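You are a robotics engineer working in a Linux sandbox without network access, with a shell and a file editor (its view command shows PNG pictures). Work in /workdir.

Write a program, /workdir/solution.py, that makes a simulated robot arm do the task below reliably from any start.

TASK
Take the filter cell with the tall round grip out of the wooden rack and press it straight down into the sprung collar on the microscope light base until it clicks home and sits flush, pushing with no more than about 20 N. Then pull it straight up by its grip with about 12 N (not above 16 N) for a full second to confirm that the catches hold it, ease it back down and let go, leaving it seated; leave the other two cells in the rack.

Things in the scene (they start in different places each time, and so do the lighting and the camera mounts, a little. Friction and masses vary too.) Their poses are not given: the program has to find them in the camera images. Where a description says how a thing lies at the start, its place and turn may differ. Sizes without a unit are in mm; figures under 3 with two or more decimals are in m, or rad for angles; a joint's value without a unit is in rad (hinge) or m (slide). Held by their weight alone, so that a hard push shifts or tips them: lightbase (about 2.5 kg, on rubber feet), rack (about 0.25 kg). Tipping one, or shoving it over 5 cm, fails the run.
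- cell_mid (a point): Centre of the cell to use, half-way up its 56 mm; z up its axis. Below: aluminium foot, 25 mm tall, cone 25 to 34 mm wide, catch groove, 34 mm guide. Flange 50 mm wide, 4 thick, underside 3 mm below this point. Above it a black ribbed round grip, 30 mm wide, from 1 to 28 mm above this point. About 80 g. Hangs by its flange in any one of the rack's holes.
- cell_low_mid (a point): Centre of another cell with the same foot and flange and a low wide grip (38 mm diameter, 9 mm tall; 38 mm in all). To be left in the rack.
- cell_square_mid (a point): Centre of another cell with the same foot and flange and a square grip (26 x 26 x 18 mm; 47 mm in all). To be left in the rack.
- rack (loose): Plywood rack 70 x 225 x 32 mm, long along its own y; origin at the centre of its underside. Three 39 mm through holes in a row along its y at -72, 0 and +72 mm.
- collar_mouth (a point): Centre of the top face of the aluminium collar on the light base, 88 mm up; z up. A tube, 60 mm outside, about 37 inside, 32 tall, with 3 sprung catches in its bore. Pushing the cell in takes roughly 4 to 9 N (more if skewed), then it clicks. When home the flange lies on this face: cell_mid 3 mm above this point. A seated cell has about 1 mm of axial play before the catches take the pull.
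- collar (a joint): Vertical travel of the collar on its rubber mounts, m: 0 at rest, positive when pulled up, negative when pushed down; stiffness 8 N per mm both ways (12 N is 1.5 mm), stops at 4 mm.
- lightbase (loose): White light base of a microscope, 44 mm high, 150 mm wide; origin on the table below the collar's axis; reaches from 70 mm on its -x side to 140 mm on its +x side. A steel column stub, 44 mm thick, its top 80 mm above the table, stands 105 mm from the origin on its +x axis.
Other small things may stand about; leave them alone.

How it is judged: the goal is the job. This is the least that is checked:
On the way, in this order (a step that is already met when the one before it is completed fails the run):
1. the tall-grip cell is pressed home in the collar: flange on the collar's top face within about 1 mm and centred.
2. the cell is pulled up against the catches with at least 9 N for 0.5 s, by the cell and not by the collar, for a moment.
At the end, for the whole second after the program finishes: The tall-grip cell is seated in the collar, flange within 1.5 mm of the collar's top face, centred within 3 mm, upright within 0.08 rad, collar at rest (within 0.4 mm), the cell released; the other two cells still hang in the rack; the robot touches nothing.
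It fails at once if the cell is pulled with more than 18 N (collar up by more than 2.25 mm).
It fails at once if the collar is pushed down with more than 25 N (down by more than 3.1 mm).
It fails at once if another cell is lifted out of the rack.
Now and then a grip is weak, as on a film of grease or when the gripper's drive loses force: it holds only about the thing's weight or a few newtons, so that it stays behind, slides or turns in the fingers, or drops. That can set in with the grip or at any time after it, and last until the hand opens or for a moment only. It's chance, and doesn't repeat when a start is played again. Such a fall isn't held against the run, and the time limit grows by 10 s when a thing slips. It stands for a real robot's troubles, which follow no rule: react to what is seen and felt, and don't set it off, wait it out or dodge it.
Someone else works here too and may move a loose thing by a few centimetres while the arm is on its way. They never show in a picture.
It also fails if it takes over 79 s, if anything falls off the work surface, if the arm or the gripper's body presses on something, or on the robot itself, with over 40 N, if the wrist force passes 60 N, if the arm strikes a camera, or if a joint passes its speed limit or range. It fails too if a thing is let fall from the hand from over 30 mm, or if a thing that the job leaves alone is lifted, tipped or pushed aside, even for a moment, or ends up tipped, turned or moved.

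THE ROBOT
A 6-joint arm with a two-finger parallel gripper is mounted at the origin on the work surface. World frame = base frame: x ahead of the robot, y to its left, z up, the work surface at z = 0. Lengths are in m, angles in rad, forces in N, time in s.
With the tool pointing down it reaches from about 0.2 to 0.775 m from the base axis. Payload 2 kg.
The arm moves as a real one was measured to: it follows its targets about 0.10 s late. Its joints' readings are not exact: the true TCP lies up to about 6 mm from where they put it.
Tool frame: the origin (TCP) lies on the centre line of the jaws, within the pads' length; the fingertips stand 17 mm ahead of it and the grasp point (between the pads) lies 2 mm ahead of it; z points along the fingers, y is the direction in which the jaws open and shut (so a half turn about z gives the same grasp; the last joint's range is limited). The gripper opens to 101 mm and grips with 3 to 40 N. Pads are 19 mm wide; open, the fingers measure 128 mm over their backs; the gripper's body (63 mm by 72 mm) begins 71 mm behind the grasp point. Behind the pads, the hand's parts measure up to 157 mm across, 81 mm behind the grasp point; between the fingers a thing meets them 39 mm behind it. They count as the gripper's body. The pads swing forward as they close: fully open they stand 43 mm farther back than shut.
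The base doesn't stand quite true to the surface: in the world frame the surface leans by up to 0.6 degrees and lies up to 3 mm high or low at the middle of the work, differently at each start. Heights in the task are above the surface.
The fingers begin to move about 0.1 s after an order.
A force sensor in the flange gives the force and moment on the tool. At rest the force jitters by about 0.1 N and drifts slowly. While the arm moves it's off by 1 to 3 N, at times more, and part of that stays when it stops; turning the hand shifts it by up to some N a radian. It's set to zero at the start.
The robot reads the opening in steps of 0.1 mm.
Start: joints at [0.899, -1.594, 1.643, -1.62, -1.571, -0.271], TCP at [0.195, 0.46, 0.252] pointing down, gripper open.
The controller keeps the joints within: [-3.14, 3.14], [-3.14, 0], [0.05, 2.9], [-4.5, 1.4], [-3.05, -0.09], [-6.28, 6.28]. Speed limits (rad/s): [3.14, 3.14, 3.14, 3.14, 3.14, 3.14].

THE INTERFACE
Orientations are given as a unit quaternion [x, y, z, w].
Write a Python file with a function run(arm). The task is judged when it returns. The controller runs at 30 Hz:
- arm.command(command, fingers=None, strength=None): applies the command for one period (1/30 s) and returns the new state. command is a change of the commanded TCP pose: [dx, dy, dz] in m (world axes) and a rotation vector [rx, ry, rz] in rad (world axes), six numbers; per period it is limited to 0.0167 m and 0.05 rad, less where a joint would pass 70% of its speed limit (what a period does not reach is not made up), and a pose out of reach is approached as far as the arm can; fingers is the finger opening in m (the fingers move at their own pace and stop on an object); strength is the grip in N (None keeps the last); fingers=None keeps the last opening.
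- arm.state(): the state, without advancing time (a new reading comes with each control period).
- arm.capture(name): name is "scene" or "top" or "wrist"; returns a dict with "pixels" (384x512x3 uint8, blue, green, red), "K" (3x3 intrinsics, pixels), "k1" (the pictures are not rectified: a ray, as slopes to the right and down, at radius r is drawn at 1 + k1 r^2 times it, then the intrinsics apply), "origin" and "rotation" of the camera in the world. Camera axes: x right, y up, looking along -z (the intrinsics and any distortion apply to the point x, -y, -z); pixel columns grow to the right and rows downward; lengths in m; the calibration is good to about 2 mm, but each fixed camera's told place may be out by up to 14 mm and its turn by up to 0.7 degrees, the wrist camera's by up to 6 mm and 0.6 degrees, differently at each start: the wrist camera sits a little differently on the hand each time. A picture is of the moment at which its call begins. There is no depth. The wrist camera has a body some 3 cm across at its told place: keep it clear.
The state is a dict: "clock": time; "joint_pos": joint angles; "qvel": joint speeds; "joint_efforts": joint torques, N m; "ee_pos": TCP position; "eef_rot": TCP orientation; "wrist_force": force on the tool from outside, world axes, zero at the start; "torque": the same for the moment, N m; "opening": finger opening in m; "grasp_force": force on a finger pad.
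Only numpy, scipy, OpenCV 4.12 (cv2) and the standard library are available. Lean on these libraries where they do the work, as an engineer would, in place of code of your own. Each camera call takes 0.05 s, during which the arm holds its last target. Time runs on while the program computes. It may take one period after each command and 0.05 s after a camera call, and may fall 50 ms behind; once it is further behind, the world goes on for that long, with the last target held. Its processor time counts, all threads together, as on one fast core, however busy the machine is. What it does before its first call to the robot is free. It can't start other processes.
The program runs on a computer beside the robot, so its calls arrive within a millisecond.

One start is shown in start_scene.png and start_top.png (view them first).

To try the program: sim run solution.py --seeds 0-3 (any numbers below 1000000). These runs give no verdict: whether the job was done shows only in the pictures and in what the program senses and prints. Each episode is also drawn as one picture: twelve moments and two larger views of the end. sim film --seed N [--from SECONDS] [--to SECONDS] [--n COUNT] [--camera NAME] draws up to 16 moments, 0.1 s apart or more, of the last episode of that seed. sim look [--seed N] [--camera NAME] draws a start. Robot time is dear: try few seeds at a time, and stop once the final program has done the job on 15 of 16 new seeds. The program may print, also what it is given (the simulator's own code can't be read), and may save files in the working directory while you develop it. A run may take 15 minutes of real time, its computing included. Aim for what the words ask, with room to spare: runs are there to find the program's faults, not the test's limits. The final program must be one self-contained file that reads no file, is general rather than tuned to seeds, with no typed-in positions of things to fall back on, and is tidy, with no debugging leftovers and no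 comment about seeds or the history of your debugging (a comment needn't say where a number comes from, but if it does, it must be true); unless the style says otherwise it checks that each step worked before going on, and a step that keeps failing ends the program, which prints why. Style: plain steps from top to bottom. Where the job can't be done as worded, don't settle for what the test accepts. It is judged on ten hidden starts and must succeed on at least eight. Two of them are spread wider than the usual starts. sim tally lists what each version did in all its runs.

```bash
cd /workdir; ls -la; sim --help; nproc; python3 -c "import cv2,scipy;print(cv2.__version__,scipy.__version__)"
```

View /workdir/start_scene.png

View /workdir/start_top.png

```text
total 488
drwxr-xr-x  3 agent agent   4096 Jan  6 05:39 .
drwxr-xr-x 23 root  root    4096 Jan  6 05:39 ..
drwxr-xr-x  2 agent agent   4096 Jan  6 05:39 pics
-rw-r--r--  1 agent agent 249785 Jan  1  1970 start_scene.png
-rw-r--r--  1 agent agent 237235 Jan  1  1970 start_top.png
usage: sim [-h] {run,look,film,tally} ...

positional arguments:
  {run,look,film,tally}

options:
  -h, --help            show this help message and exit
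4
4.12.0 1.16.1
```

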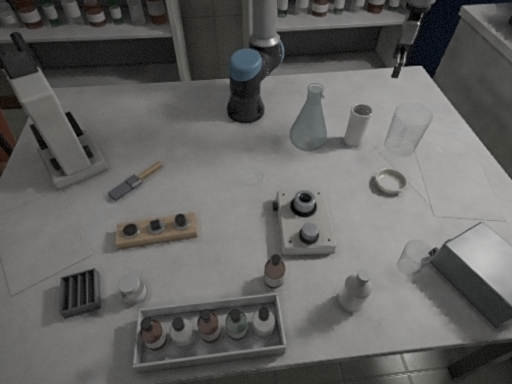

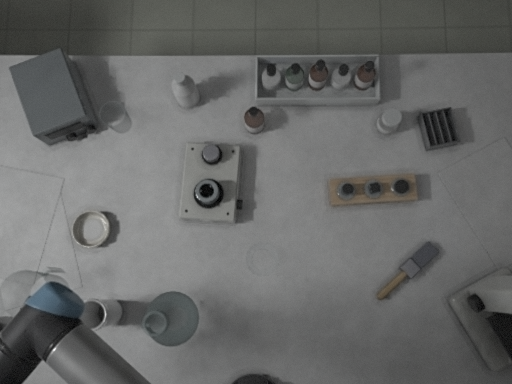

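```bash
cd /workdir; ls pics; for c in run look film tally; do sim $c --help; done; for s in 1 2 3; do sim look --seed $s; done; ls pics
```

```text
usage: sim run [-h] [--seeds SEEDS] [--film] program

positional arguments:
  program

options:
  -h, --help     show this help message and exit
  --seeds SEEDS
  --film
usage: sim look [-h] [--seed SEED] [--camera CAMERA]

options:
  -h, --help       show this help message and exit
  --seed SEED
  --camera CAMERA
usage: sim film [-h] [--seed SEED] [--from START] [--to STOP] [--n N]
                [--camera CAMERA]

options:
  -h, --help       show this help message and exit
  --seed SEED
  --from START
  --to STOP
  --n N
  --camera CAMERA
usage: sim tally [-h] [program]

positional arguments:
  program

options:
  -h, --help  show this help message and exit
picture: /workdir/pics/look_1.png
picture: /workdir/pics/look_2.png
picture: /workdir/pics/look_3.png
look_1.png
look_2.png
look_3.png
```

View /workdir/pics/look_1.png

View /workdir/pics/look_2.png

View /workdir/pics/look_3.png

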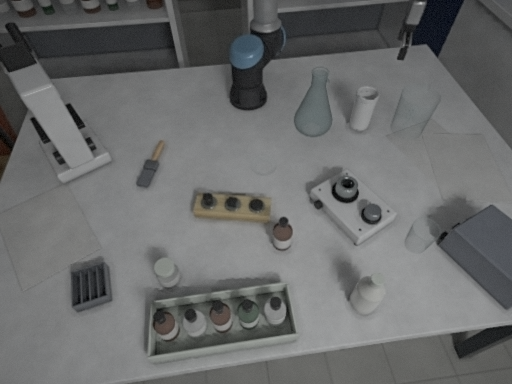

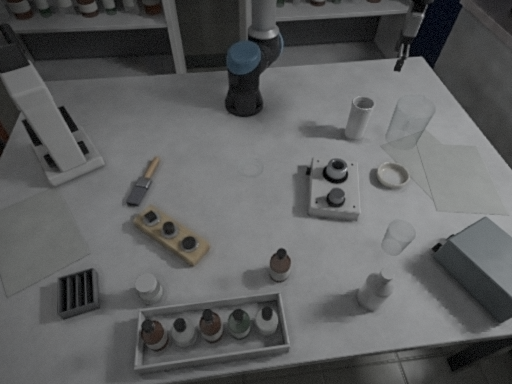

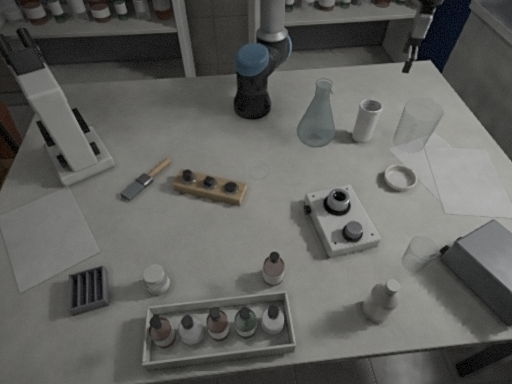

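```bash
cd /workdir; mkdir -p data; cat > probe0.py <<'E'
import numpy as np, pickle, os, glob
def run(arm):
    d={n:arm.capture(n) for n in ("top","scene","wrist")}
    d['state']=arm.state()
    k=len(glob.glob('/workdir/data/s_*.pkl'))
    import hashlib
    h=hashlib.md5(d['top']['pixels'].tobytes()).hexdigest()[:6]
    pickle.dump(d,open(f'/workdir/data/s_{h}.pkl','wb'))
    print(h)
    np.set_printoptions(precision=4,suppress=True)
    if k==0:
        for n in ("top","scene","wrist"):
            print(n,{a:b for a,b in d[n].items() if a!='pixels'})
        print(d['state'])
E
sim run probe0.py --seeds 0; ls data pics
```

```text
seed 0: ran (1.45 s)
  peaks (forces smoothed over 0.04 s; joint_speed as a share of its limit): {'wrist_N': 0.02, 'joint_speed': 0.0}
  printed:
    03968c
    top {'K': array([[511.5918,   0.    , 259.4283],
           [  0.    , 511.5918, 193.1503],
           [  0.    ,   0.    ,   1.    ]]), 'k1': 0.04417479084858941, 'origin': array([ 0.2701, -0.0461,  1.3704]), 'rotation': array([ 0.0689, -0.065 , -0.7023,  0.7056])}
    scene {'K': array([[344.4938,   0.    , 255.1882],
           [  0.    , 344.4938, 193.9998],
           [  0.    ,   0.    ,   1.    ]]), 'k1': 0.03179817619311884, 'origin': array([ 1.1423, -0.1477,  0.8764]), 'rotation': array([0.2591, 0.2137, 0.6175, 0.7113])}
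    wrist {'K': array([[323.8762,   0.    , 258.7831],
           [  0.    , 323.8762, 189.4935],
           [  0.    ,   0.    ,   1.    ]]), 'k1': -0.09260607912030652, 'origin': array([0.2213, 0.551 , 0.4083]), 'rotation': array([-0.2071,  0.0415, -0.1945,  0.9579])}
    {'clock': 0.15, 'joint_pos': array([ 0.8987, -1.5939,  1.6434, -1.6203, -1.5708, -0.2713]), 'qvel': array([ 0.0003,  0.0008, -0.0017, -0.0009, -0.    , -0.0011]), 'joint_efforts': array([ -0.0028, -21.7857, -22.4598,  -2.3839,  -0.0208,   0.0117]), 'ee_pos': array([0.1951, 0.4604, 0.252 ]), 'eef_rot': array([0.8337, 0.5522, 0.    , 0.    ]), 'wrist_force': array([-0.0259,  0.1182, -0.0929]), 'torque': array([-0.0096,  0.0043,  0.0202]), 'grasp_force': 0.0, 'opening': 0.100772}
1 run
data:
s_03968c.pkl

pics:
look_1.png
look_2.png
look_3.png
```

```bash
cd /workdir; sim run probe0.py --seeds 1-15 | grep -v peaks | tr '\n' ' '; cat > m.py <<'E'
import pickle,glob,cv2,numpy as np,os
fs=sorted(glob.glob('data/s_*.pkl'),key=os.path.getmtime)
D=[pickle.load(open(f,'rb')) for f in fs]
cv2.imwrite('pics/tops.png',np.vstack([np.hstack([d['top']['pixels'] for d in D[i:i+4]]) for i in range(0,16,4)]))
cv2.imwrite('pics/w.png',cv2.resize(D[0]['wrist']['pixels'],None,fx=2,fy=2))
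from scipy.spatial.transform import Rotation as R
np.set_printoptions(precision=4,suppress=True)
for d in D[:5]:
    s=d['state'];Rt=R.from_quat(s['eef_rot']);w=d['wrist']
    print(Rt.inv().apply(w['origin']-s['ee_pos']),(Rt.inv()*R.from_quat(w['rotation'])).as_matrix().ravel(),w['K'][0,0],w['k1'],d['top']['origin'],d['scene']['origin'])
E
python3 m.py
```

View /workdir/pics/tops.png

View /workdir/pics/w.png

```text
seed 1: ran (1.45 s)   printed:     1d9ef7 seed 2: ran (1.45 s)   printed:     f3fc1f seed 3: ran (1.45 s)   printed:     c7a94c seed 4: ran (1.45 s)   printed:     985f58 seed 5: ran (1.45 s)   printed:     9967d6 seed 6: ran (1.45 s)   printed:     575225 seed 7: ran (1.45 s)   printed:     efba54 seed 8: ran (1.45 s)   printed:     4e34fd seed 9: ran (1.45 s)   printed:     9f7c62 seed 10: ran (1.45 s)   printed:     4d3629 seed 11: ran (1.45 s)   printed:     595241 seed 12: ran (1.45 s)   printed:     a54867 seed 13: ran (1.45 s)   printed:     e5d161 seed 14: ran (1.45 s)   printed:     04d0a5 seed 15: ran (1.45 s)   printed:     a2e711 15 run [ 0.0937 -0.0112 -0.1563] [ 0.0004  0.9107  0.413   1.      0.     -0.0011 -0.001   0.413  -0.9107] 323.8762492387593 -0.09260607912030652 [ 0.2701 -0.0461  1.3704] [ 1.1423 -0.1477  0.8764]
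[ 0.0937 -0.0112 -0.1563] [ 0.0004  0.9107  0.413   1.      0.0001 -0.0011 -0.001   0.413  -0.9107] 323.8762492387593 -0.09260607912030652 [ 0.2705 -0.0141  1.3453] [ 1.137  -0.1192  0.8621]
[ 0.0937 -0.0112 -0.1563] [ 0.0004  0.9107  0.413   1.      0.     -0.0011 -0.001   0.413  -0.9107] 323.8762492387593 -0.09260607912030652 [ 0.2618 -0.0567  1.3523] [ 1.1106 -0.1161  0.861 ]
[ 0.0937 -0.0112 -0.1563] [ 0.0004  0.9107  0.413   1.      0.0001 -0.0011 -0.001   0.413  -0.9107] 323.8762492387593 -0.09260607912030652 [ 0.279  -0.0556  1.3791] [ 1.1234 -0.1102  0.8648]
[ 0.0937 -0.0112 -0.1563] [ 0.0004  0.9107  0.413   1.      0.0001 -0.0011 -0.001   0.413  -0.9107] 323.8762492387593 -0.09260607912030652 [ 0.2845 -0.0415  1.3673] [ 1.1611 -0.1194  0.8635]
```

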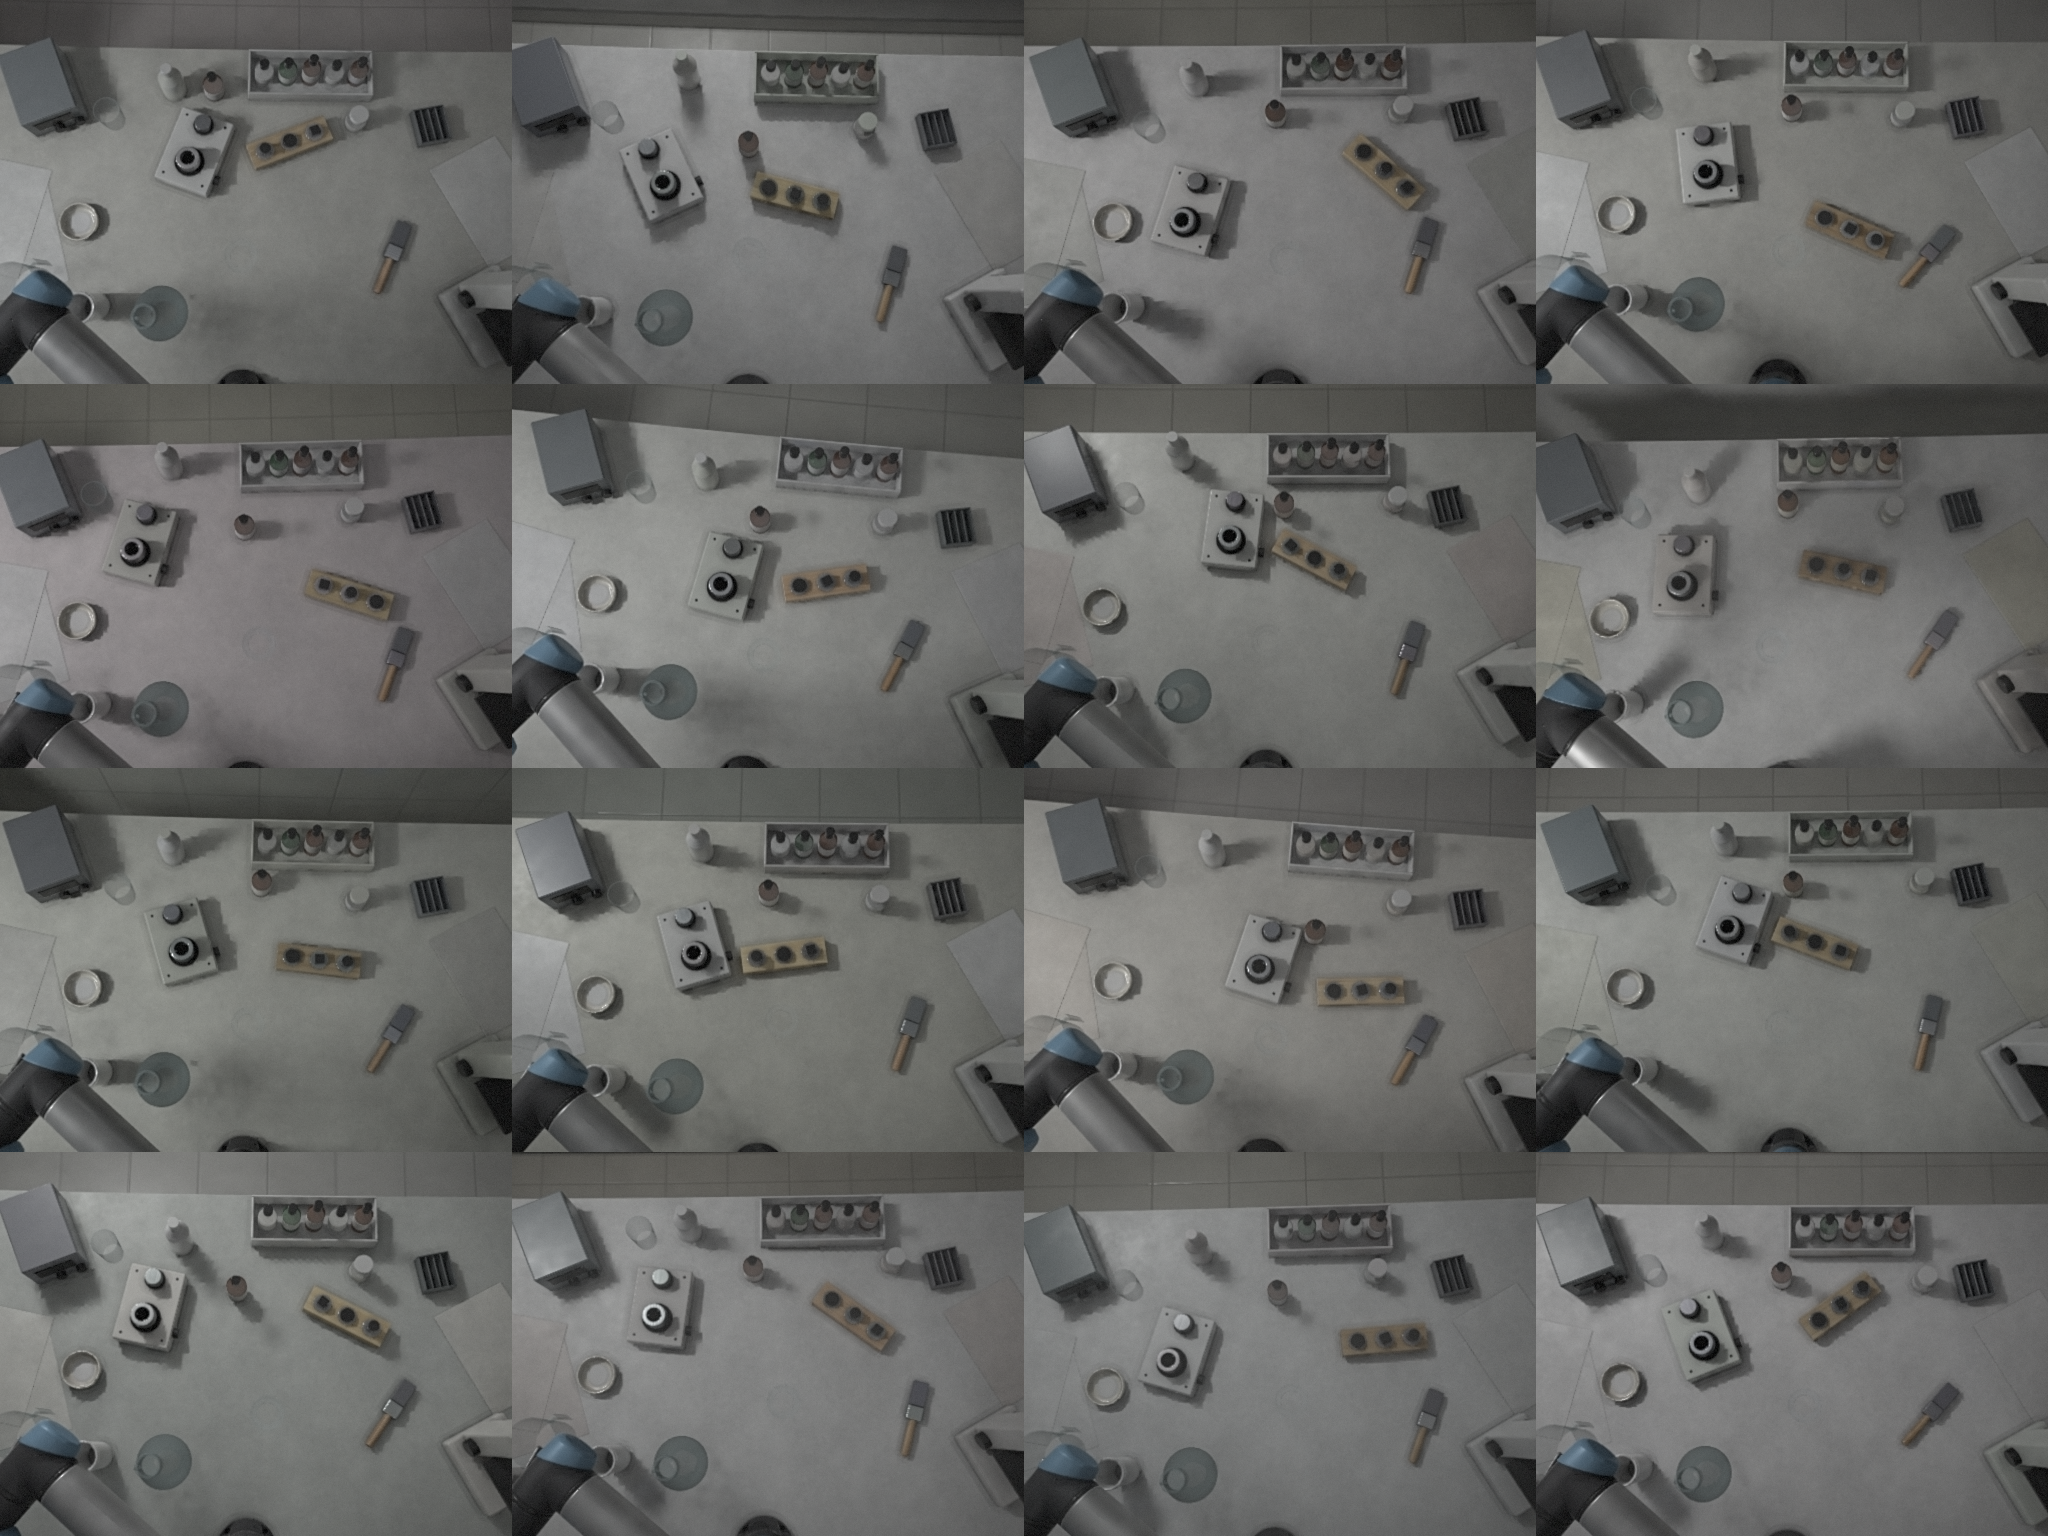

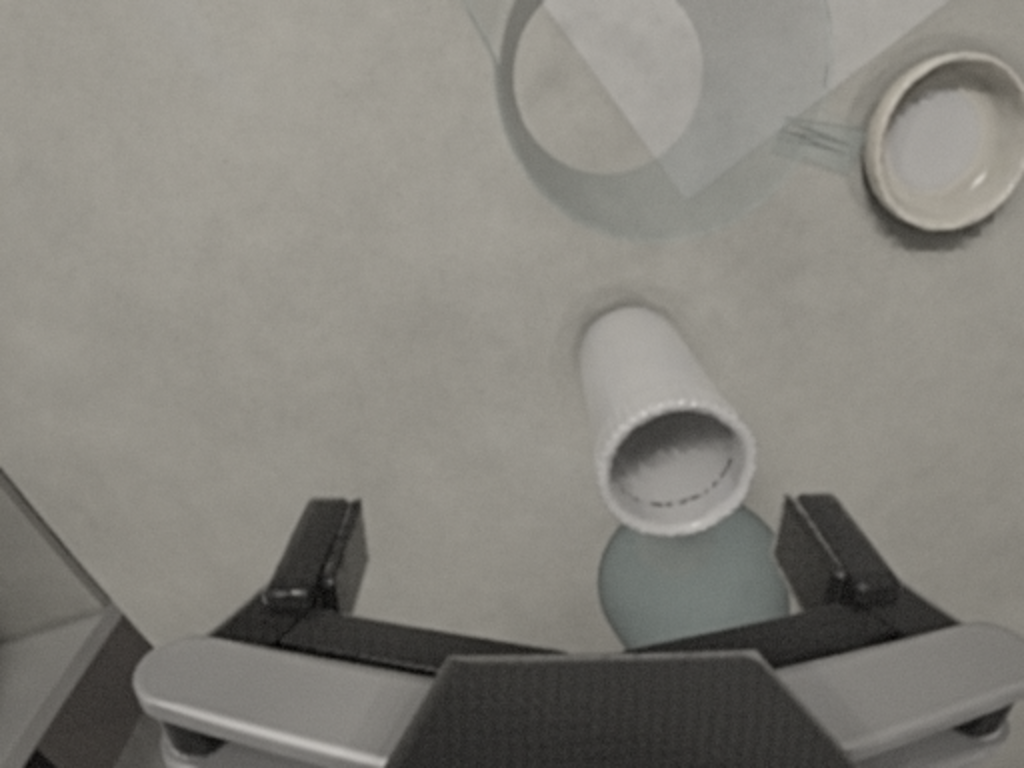

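```bash
cd /workdir; cat > lib0.py <<'E'
import numpy as np, cv2
from scipy.spatial.transform import Rotation as R
class View:
    def __init__(s,shot):
        s.img=shot['pixels'];s.K=np.array(shot['K']);s.dist=np.array([shot['k1'],0,0,0.])
        s.o=np.array(shot['origin']);s.R=R.from_quat(shot['rotation']).as_matrix()@np.diag([1,-1,-1.])
    def project(s,P):
        c=(np.asarray(P)-s.o)@s.R
        xy=c[...,:2]/c[...,2:]
        xy=xy*(1+s.dist[0]*(xy**2).sum(-1,keepdims=True))
        return xy*np.diag(s.K)[:2]+s.K[:2,2]
    def ortho(s,x0,x1,y0,y1,z,res):
        X,Y=np.meshgrid(np.arange(x0,x1,res),np.arange(y0,y1,res),indexing='ij')
        P=np.dstack([X,Y,np.full_like(X,z)])
        return cv2.remap(s.img,s.project(P).astype(np.float32),None,cv2.INTER_LINEAR),P
def find_rack(v):
    res=.002
    im,P=v.ortho(.15,.85,-.55,.55,.032,res)
    f=cv2.GaussianBlur(im.astype(np.float32),(0,0),1)
    w=(f[...,2]-f[...,0])/(f.sum(2)+30)
    w-=np.median(w)
    m=(w>.055).astype(np.uint8)
    m=cv2.morphologyEx(m,cv2.MORPH_CLOSE,np.ones((5,5)))
    best=None
    for c in cv2.findContours(m,cv2.RETR_EXTERNAL,cv2.CHAIN_APPROX_SIMPLE)[0]:
        (u,r),(a,b),t=cv2.minAreaRect(c)
        if a<b:a,b,t=b,a,t+90
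        e=abs(a*res-.225)+2*abs(b*res-.07)
        if best is None or e<best[0]:best=(e,P[int(r),int(u)],(90-t)%180,a*res,b*res)
    return best,w
def find_collar(v):
    res=.002
    im,P=v.ortho(.15,.85,-.55,.55,.088,res)
    g=cv2.cvtColor(im,cv2.COLOR_BGR2GRAY).astype(np.float32)
    r=np.hypot(*np.mgrid[-18:19,-18:19])*res
    T=cv2.GaussianBlur(((r>.0185)&(r<.030)).astype(np.float32),(0,0),1)
    s=cv2.matchTemplate(g,T,cv2.TM_CCOEFF_NORMED,mask=(r<.036).astype(np.float32))
    s=np.nan_to_num(s,posinf=0,neginf=0)
    i,j=np.unravel_index(s.argmax(),s.shape);a=s[i,j]
    s[max(i-15,0):i+15,max(j-15,0):j+15]=0
    return P[i+18,j+18],a,s.max(),im[i-12:i+48,j-12:j+48]
E
cat > m.py <<'E'
import pickle,glob,os
from lib0 import *
np.set_printoptions(precision=3,suppress=True)
fs=sorted(glob.glob('data/s_*.pkl'),key=os.path.getmtime)
T=[]
for f in fs:
    d=pickle.load(open(f,'rb'));v=View(d['top'])
    b,w=find_rack(v);c=find_collar(v)
    print(np.round(b[0],3),b[1],np.round(b[2:],3),'%.2f'%w.max(),c[0],'%.2f %.2f'%c[1:3])
    T.append(cv2.resize(c[3],None,fx=4,fy=4))
cv2.imwrite('pics/w.png',np.vstack([np.hstack(T[i:i+4]) for i in range(0,16,4)]))
E
python3 m.py
```

View /workdir/pics/w.png

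```text
0.007 [ 0.666 -0.12   0.032] [111.801   0.224   0.073] 0.09 [0.608 0.15  0.088] 0.67 0.38
0.009 [ 0.514 -0.096  0.032] [76.109  0.224  0.074] 0.10 [0.534 0.238 0.088] 0.71 0.36
0.014 [ 0.582 -0.272  0.032] [46.888  0.227  0.076] 0.11 [0.448 0.246 0.088] 0.74 0.46
0.005 [ 0.408 -0.192  0.032] [66.801  0.226  0.072] 0.11 [0.546 0.186 0.088] 0.67 0.57
0.009 [ 0.478 -0.28   0.032] [69.444  0.221  0.073] 0.10 [0.608 0.282 0.088] 0.70 0.53
0.004 [ 0.532 -0.164  0.032] [104.421   0.225   0.072] 0.11 [0.488 0.108 0.088] 0.81 0.43
0.005 [ 0.564 -0.128  0.032] [60.803  0.223  0.072] 0.10 [0.616 0.092 0.088] 0.71 0.37
0.009 [ 0.55  -0.174  0.032] [76.608  0.221  0.073] 0.09 [0.514 0.244 0.088] 0.67 0.37
0.005 [ 0.53  -0.198  0.032] [83.66  0.22  0.07] 0.08 [0.542 0.164 0.088] 0.72 0.41
0.009 [ 0.56  -0.05   0.032] [98.13   0.227  0.074] 0.09 [0.558 0.18  0.088] 0.74 0.43
0.197 [ 0.464 -0.254  0.032] [0.    0.064 0.052] 0.10 [0.494 0.054 0.088] 0.77 0.51
0.004 [ 0.54  -0.07   0.032] [69.578  0.226  0.069] 0.11 [0.572 0.156 0.088] 0.68 0.45
0.015 [ 0.588 -0.246  0.032] [62.879  0.224  0.077] 0.10 [0.58  0.282 0.088] 0.78 0.44
0.005 [ 0.602 -0.236  0.032] [52.125  0.225  0.072] 0.09 [0.606 0.288 0.088] 0.89 0.37
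0.054 [ 0.546 -0.324  0.032] [93.013  0.173  0.069] 0.09 [0.498 0.262 0.088] 0.82 0.44
0.051 [ 0.662 -0.146  0.032] [126.87    0.175   0.07 ] 0.11 [0.532 0.232 0.088] 0.79 0.37
```

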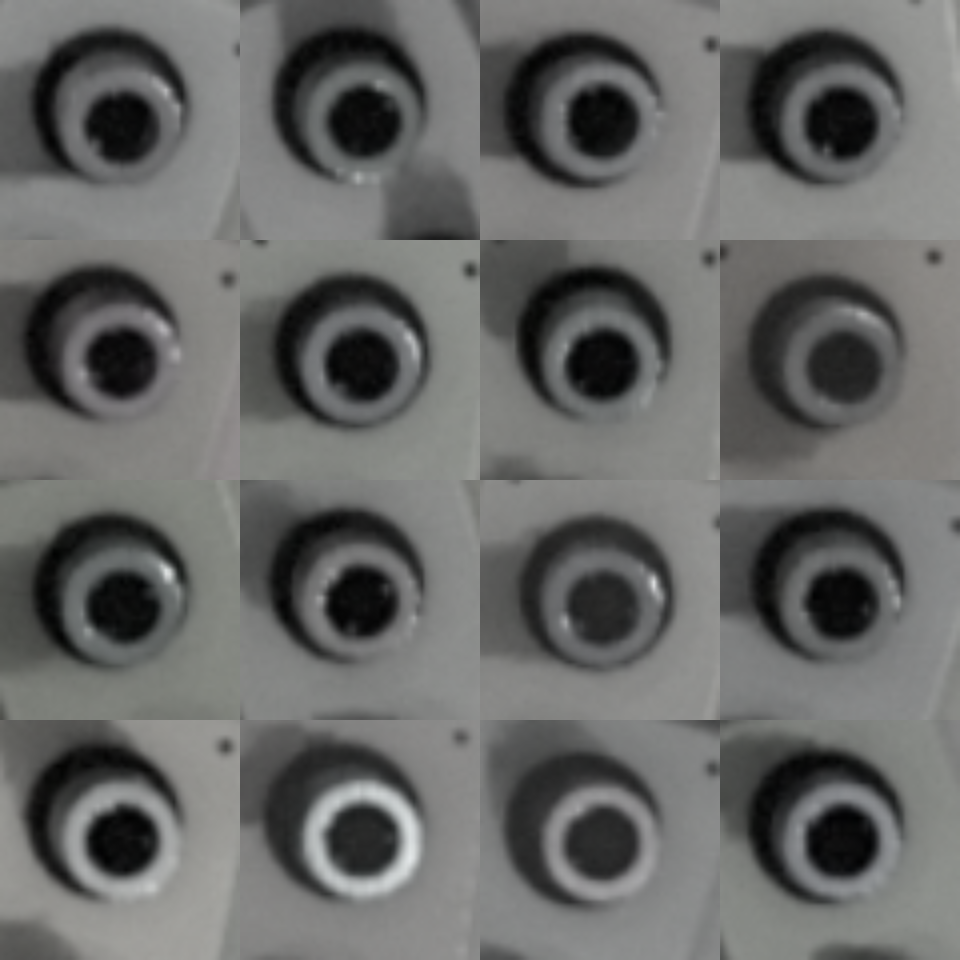

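```bash
cd /workdir; cat >> lib0.py <<'E'
def find_rack(v):
    res=.004
    im,P=v.ortho(.1,.9,-.6,.6,.032,res/2)
    f=cv2.resize(im.astype(np.float32),None,fx=.5,fy=.5,interpolation=cv2.INTER_AREA);P=P[::2,::2]
    w=(f[...,2]-f[...,0])/(f.sum(2)+30)
    w=np.clip(w-np.median(w),0,.08)
    dx,dy=np.mgrid[-34:35,-34:35]*res
    best=(-1,)
    for a in np.radians(np.arange(0,180,4)):
        l=dx*np.cos(a)+dy*np.sin(a);c=-dx*np.sin(a)+dy*np.cos(a)
        T=((abs(l)<.1125)&(abs(c)<.035)).astype(np.float32)
        for k in (-.072,0,.072):T[np.hypot(l-k,c)<.023]=0
        s=cv2.matchTemplate(w,T,cv2.TM_CCOEFF_NORMED)
        _,m,_,(j,i)=cv2.minMaxLoc(s)
        if m>best[0]:best=(m,P[i+34,j+34],a)
    return best
def down(h):
    return R.from_euler('z',h)*R.from_euler('x',np.pi)
class Hand:
    def __init__(s,arm):
        s.arm=arm;s.s=arm.state();s.p=np.array(s.s['ee_pos']);s.r=R.from_quat(s.s['eef_rot']);s.log=[]
    def step(s,p=None,r=None,**k):
        p=s.p if p is None else p; r=s.r if r is None else r
        s.s=s.arm.command(np.r_[p-s.p,(r*s.r.inv()).as_rotvec()],**k);s.p=np.array(p);s.r=r
        s.log.append(np.r_[s.s['clock'],s.p,s.s['ee_pos'],s.s['wrist_force'],s.s['torque'],s.s['opening'],s.s['grasp_force']])
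    def wait(s,t,**k):
        for i in range(round(t*30)):s.step(**k)
    def move(s,p,r=None,v=.25,settle=.3,**k):
        r=s.r if r is None else r
        p0,r0=s.p,s.r;w=(r*r0.inv()).as_rotvec()
        n=int(30*max(np.linalg.norm(p-p0)/v*1.57,np.linalg.norm(w)/1.2*1.57,.4))+1
        for i in range(1,n+1):
            u=.5-.5*np.cos(np.pi*i/n)
            s.step(p0+(p-p0)*u,R.from_rotvec(w*u)*r0,**k)
        s.wait(settle)
E
cat > m.py <<'E'
import pickle,glob,os,time
from lib0 import *
np.set_printoptions(precision=3,suppress=True)
fs=sorted(glob.glob('data/s_*.pkl'),key=os.path.getmtime)
for f in fs:
    d=pickle.load(open(f,'rb'));v=View(d['top']);t=time.process_time()
    b=find_rack(v);print(b[0],b[1],np.degrees(b[2]),time.process_time()-t)
E
python3 m.py
cat lib0.py > probe1.py; cat >> probe1.py <<'E'
import pickle,hashlib
def run(arm):
    np.set_printoptions(precision=4,suppress=True)
    top=arm.capture('top');v=View(top);_,rc,a=find_rack(v);col=find_collar(v)[0]
    h=Hand(arm);out=[]
    def snap(n):
        out.append((n,arm.capture('wrist'),h.s));print(n,round(h.s['clock'],2),h.p-h.s['ee_pos'],h.s['wrist_force'],h.s['opening'],h.s['joint_pos'])
    h.move(h.p+[0,0,.04],settle=0)
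    h.move(np.r_[col[:2],.25],down(a));snap('col25')
    h.move(np.r_[col[:2],.17],fingers=.03,settle=.6);snap('col17')
    h.move(np.r_[col[:2],.135],fingers=0,settle=.6);snap('col135')
    h.move(np.r_[col[:2],.22],settle=0,fingers=.05)
    h.move(np.r_[rc[:2],.22]);snap('rack22')
    h.move(np.r_[rc[:2],.15]);snap('rack15')
    h.move(np.r_[rc[:2],.10]);snap('rack10')
    pickle.dump((out,h.log),open('/workdir/data/p1_%s.pkl'%hashlib.md5(top['pixels'].tobytes()).hexdigest()[:6],'wb'))
E
sim run probe1.py --seeds 0-1
cat > m.py <<'E'
import pickle,glob,os,cv2,numpy as np
fs=sorted(glob.glob('data/p1_*.pkl'),key=os.path.getmtime)
I=[o[1]['pixels'] for f in fs for o in pickle.load(open(f,'rb'))[0]]
cv2.imwrite('pics/w.png',np.vstack([np.hstack(I[i:i+3]) for i in range(0,12,3)]))
E
python3 m.py
```

View /workdir/pics/w.png

```text
0.8678483963012695 [ 0.668 -0.12   0.032] 112.0 0.20259506399999994
0.8793466687202454 [ 0.516 -0.096  0.032] 76.0 0.06118935999999997
0.8641772866249084 [ 0.584 -0.272  0.032] 48.00000000000001 0.05726020499999984
0.8983889818191528 [ 0.408 -0.192  0.032] 68.0 0.055833315000000105
0.8838286399841309 [ 0.48  -0.28   0.032] 72.0 0.05579194300000001
0.9037980437278748 [ 0.532 -0.164  0.032] 104.0 0.05485577499999983
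0.8786396384239197 [ 0.564 -0.128  0.032] 59.99999999999999 0.05549832199999982
0.8902473449707031 [ 0.552 -0.172  0.032] 76.0 0.056805363999999914
0.8733901381492615 [ 0.528 -0.2    0.032] 84.0 0.05672479500000005
0.8448612689971924 [ 0.564 -0.052  0.032] 100.0 0.05651451400000007
0.892177402973175 [ 0.46  -0.216  0.032] 96.00000000000001 0.056866416000000086
0.8892234563827515 [ 0.54  -0.072  0.032] 68.0 0.05328016099999999
0.8537473082542419 [ 0.588 -0.244  0.032] 64.0 0.05613415600000016
0.8793388605117798 [ 0.604 -0.236  0.032] 52.0 0.0568076930000001
0.8952158093452454 [ 0.548 -0.3    0.032] 92.0 0.0577557070000001
0.8963435292243958 [ 0.648 -0.124  0.032] 128.0 0.05706038500000021
seed 0: ran (12.02 s, 0.07 s of it while the program computed)
  peaks (forces smoothed over 0.04 s; joint_speed as a share of its limit): {'wrist_N': 1.39, 'joint_speed': 0.26}
  printed:
    col25 4.12 [ 0. -0.  0.] [-5.6731 -0.8399 -0.0954] 0.100772 [ 0.0262 -1.2852  1.2962 -1.5818 -1.5708 -1.9285]
    col17 5.3 [ 0. -0.  0.] [-5.3635 -0.6968 -0.6072] 0.030012 [ 0.0262 -1.2641  1.474  -1.7807 -1.5708 -1.9285]
    col135 6.38 [0. 0. 0.] [-4.9198 -0.679  -0.3475] -0.0 [ 0.0262 -1.2435  1.5384 -1.8657 -1.5708 -1.9285]
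    rack22 9.07 [0. 0. 0.] [-5.4496 -0.6233 -0.3307] 0.05002 [-0.3765 -1.15    1.1869 -1.6077 -1.5708 -2.3313]
    rack15 9.88 [0. 0. 0.] [-5.1256 -1.8737 -0.0204] 0.05002 [-0.3765 -1.129   1.3363 -1.7781 -1.5708 -2.3313]
    rack10 10.67 [0. 0. 0.] [-5.047  -0.2286  0.0353] 0.05002 [-0.3765 -1.0975  1.4215 -1.8948 -1.5708 -2.3313]
seed 1: ran (11.67 s, 0.05 s of it while the program computed)
  peaks (forces smoothed over 0.04 s; joint_speed as a share of its limit): {'wrist_N': 1.36, 'joint_speed': 0.18}
  printed:
    col25 3.4 [0. 0. 0.] [0.6545 1.3336 0.3121] 0.100772 [ 0.188  -1.3878  1.4246 -1.6075 -1.5708 -1.1384]
    col17 4.58 [0. 0. 0.] [ 0.7493  1.3771 -0.443 ] 0.030012 [ 0.188  -1.362   1.5996 -1.8084 -1.5708 -1.1384]
    col135 5.67 [-0.  0. -0.] [0.6781 1.548  1.1024] -0.0 [ 0.188  -1.3391  1.6641 -1.8957 -1.5708 -1.1385]
    rack22 8.72 [-0.  0. -0.] [0.2991 1.3101 0.0026] 0.05002 [-0.4421 -1.5265  1.6572 -1.7015 -1.5708 -1.7685]
    rack15 9.53 [0. 0. 0.] [0.5252 0.8451 0.0786] 0.05002 [-0.4421 -1.4899  1.8013 -1.8821 -1.5708 -1.7686]
    rack10 10.32 [0. 0. 0.] [1.4816 0.4872 0.4359] 0.05002 [-0.4421 -1.4449  1.8882 -2.014  -1.5708 -1.7686]
seed 0 drawn, picture: /workdir/pics/film_18_0.png
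seed 1 drawn, picture: /workdir/pics/film_18_1.png
2 run
```

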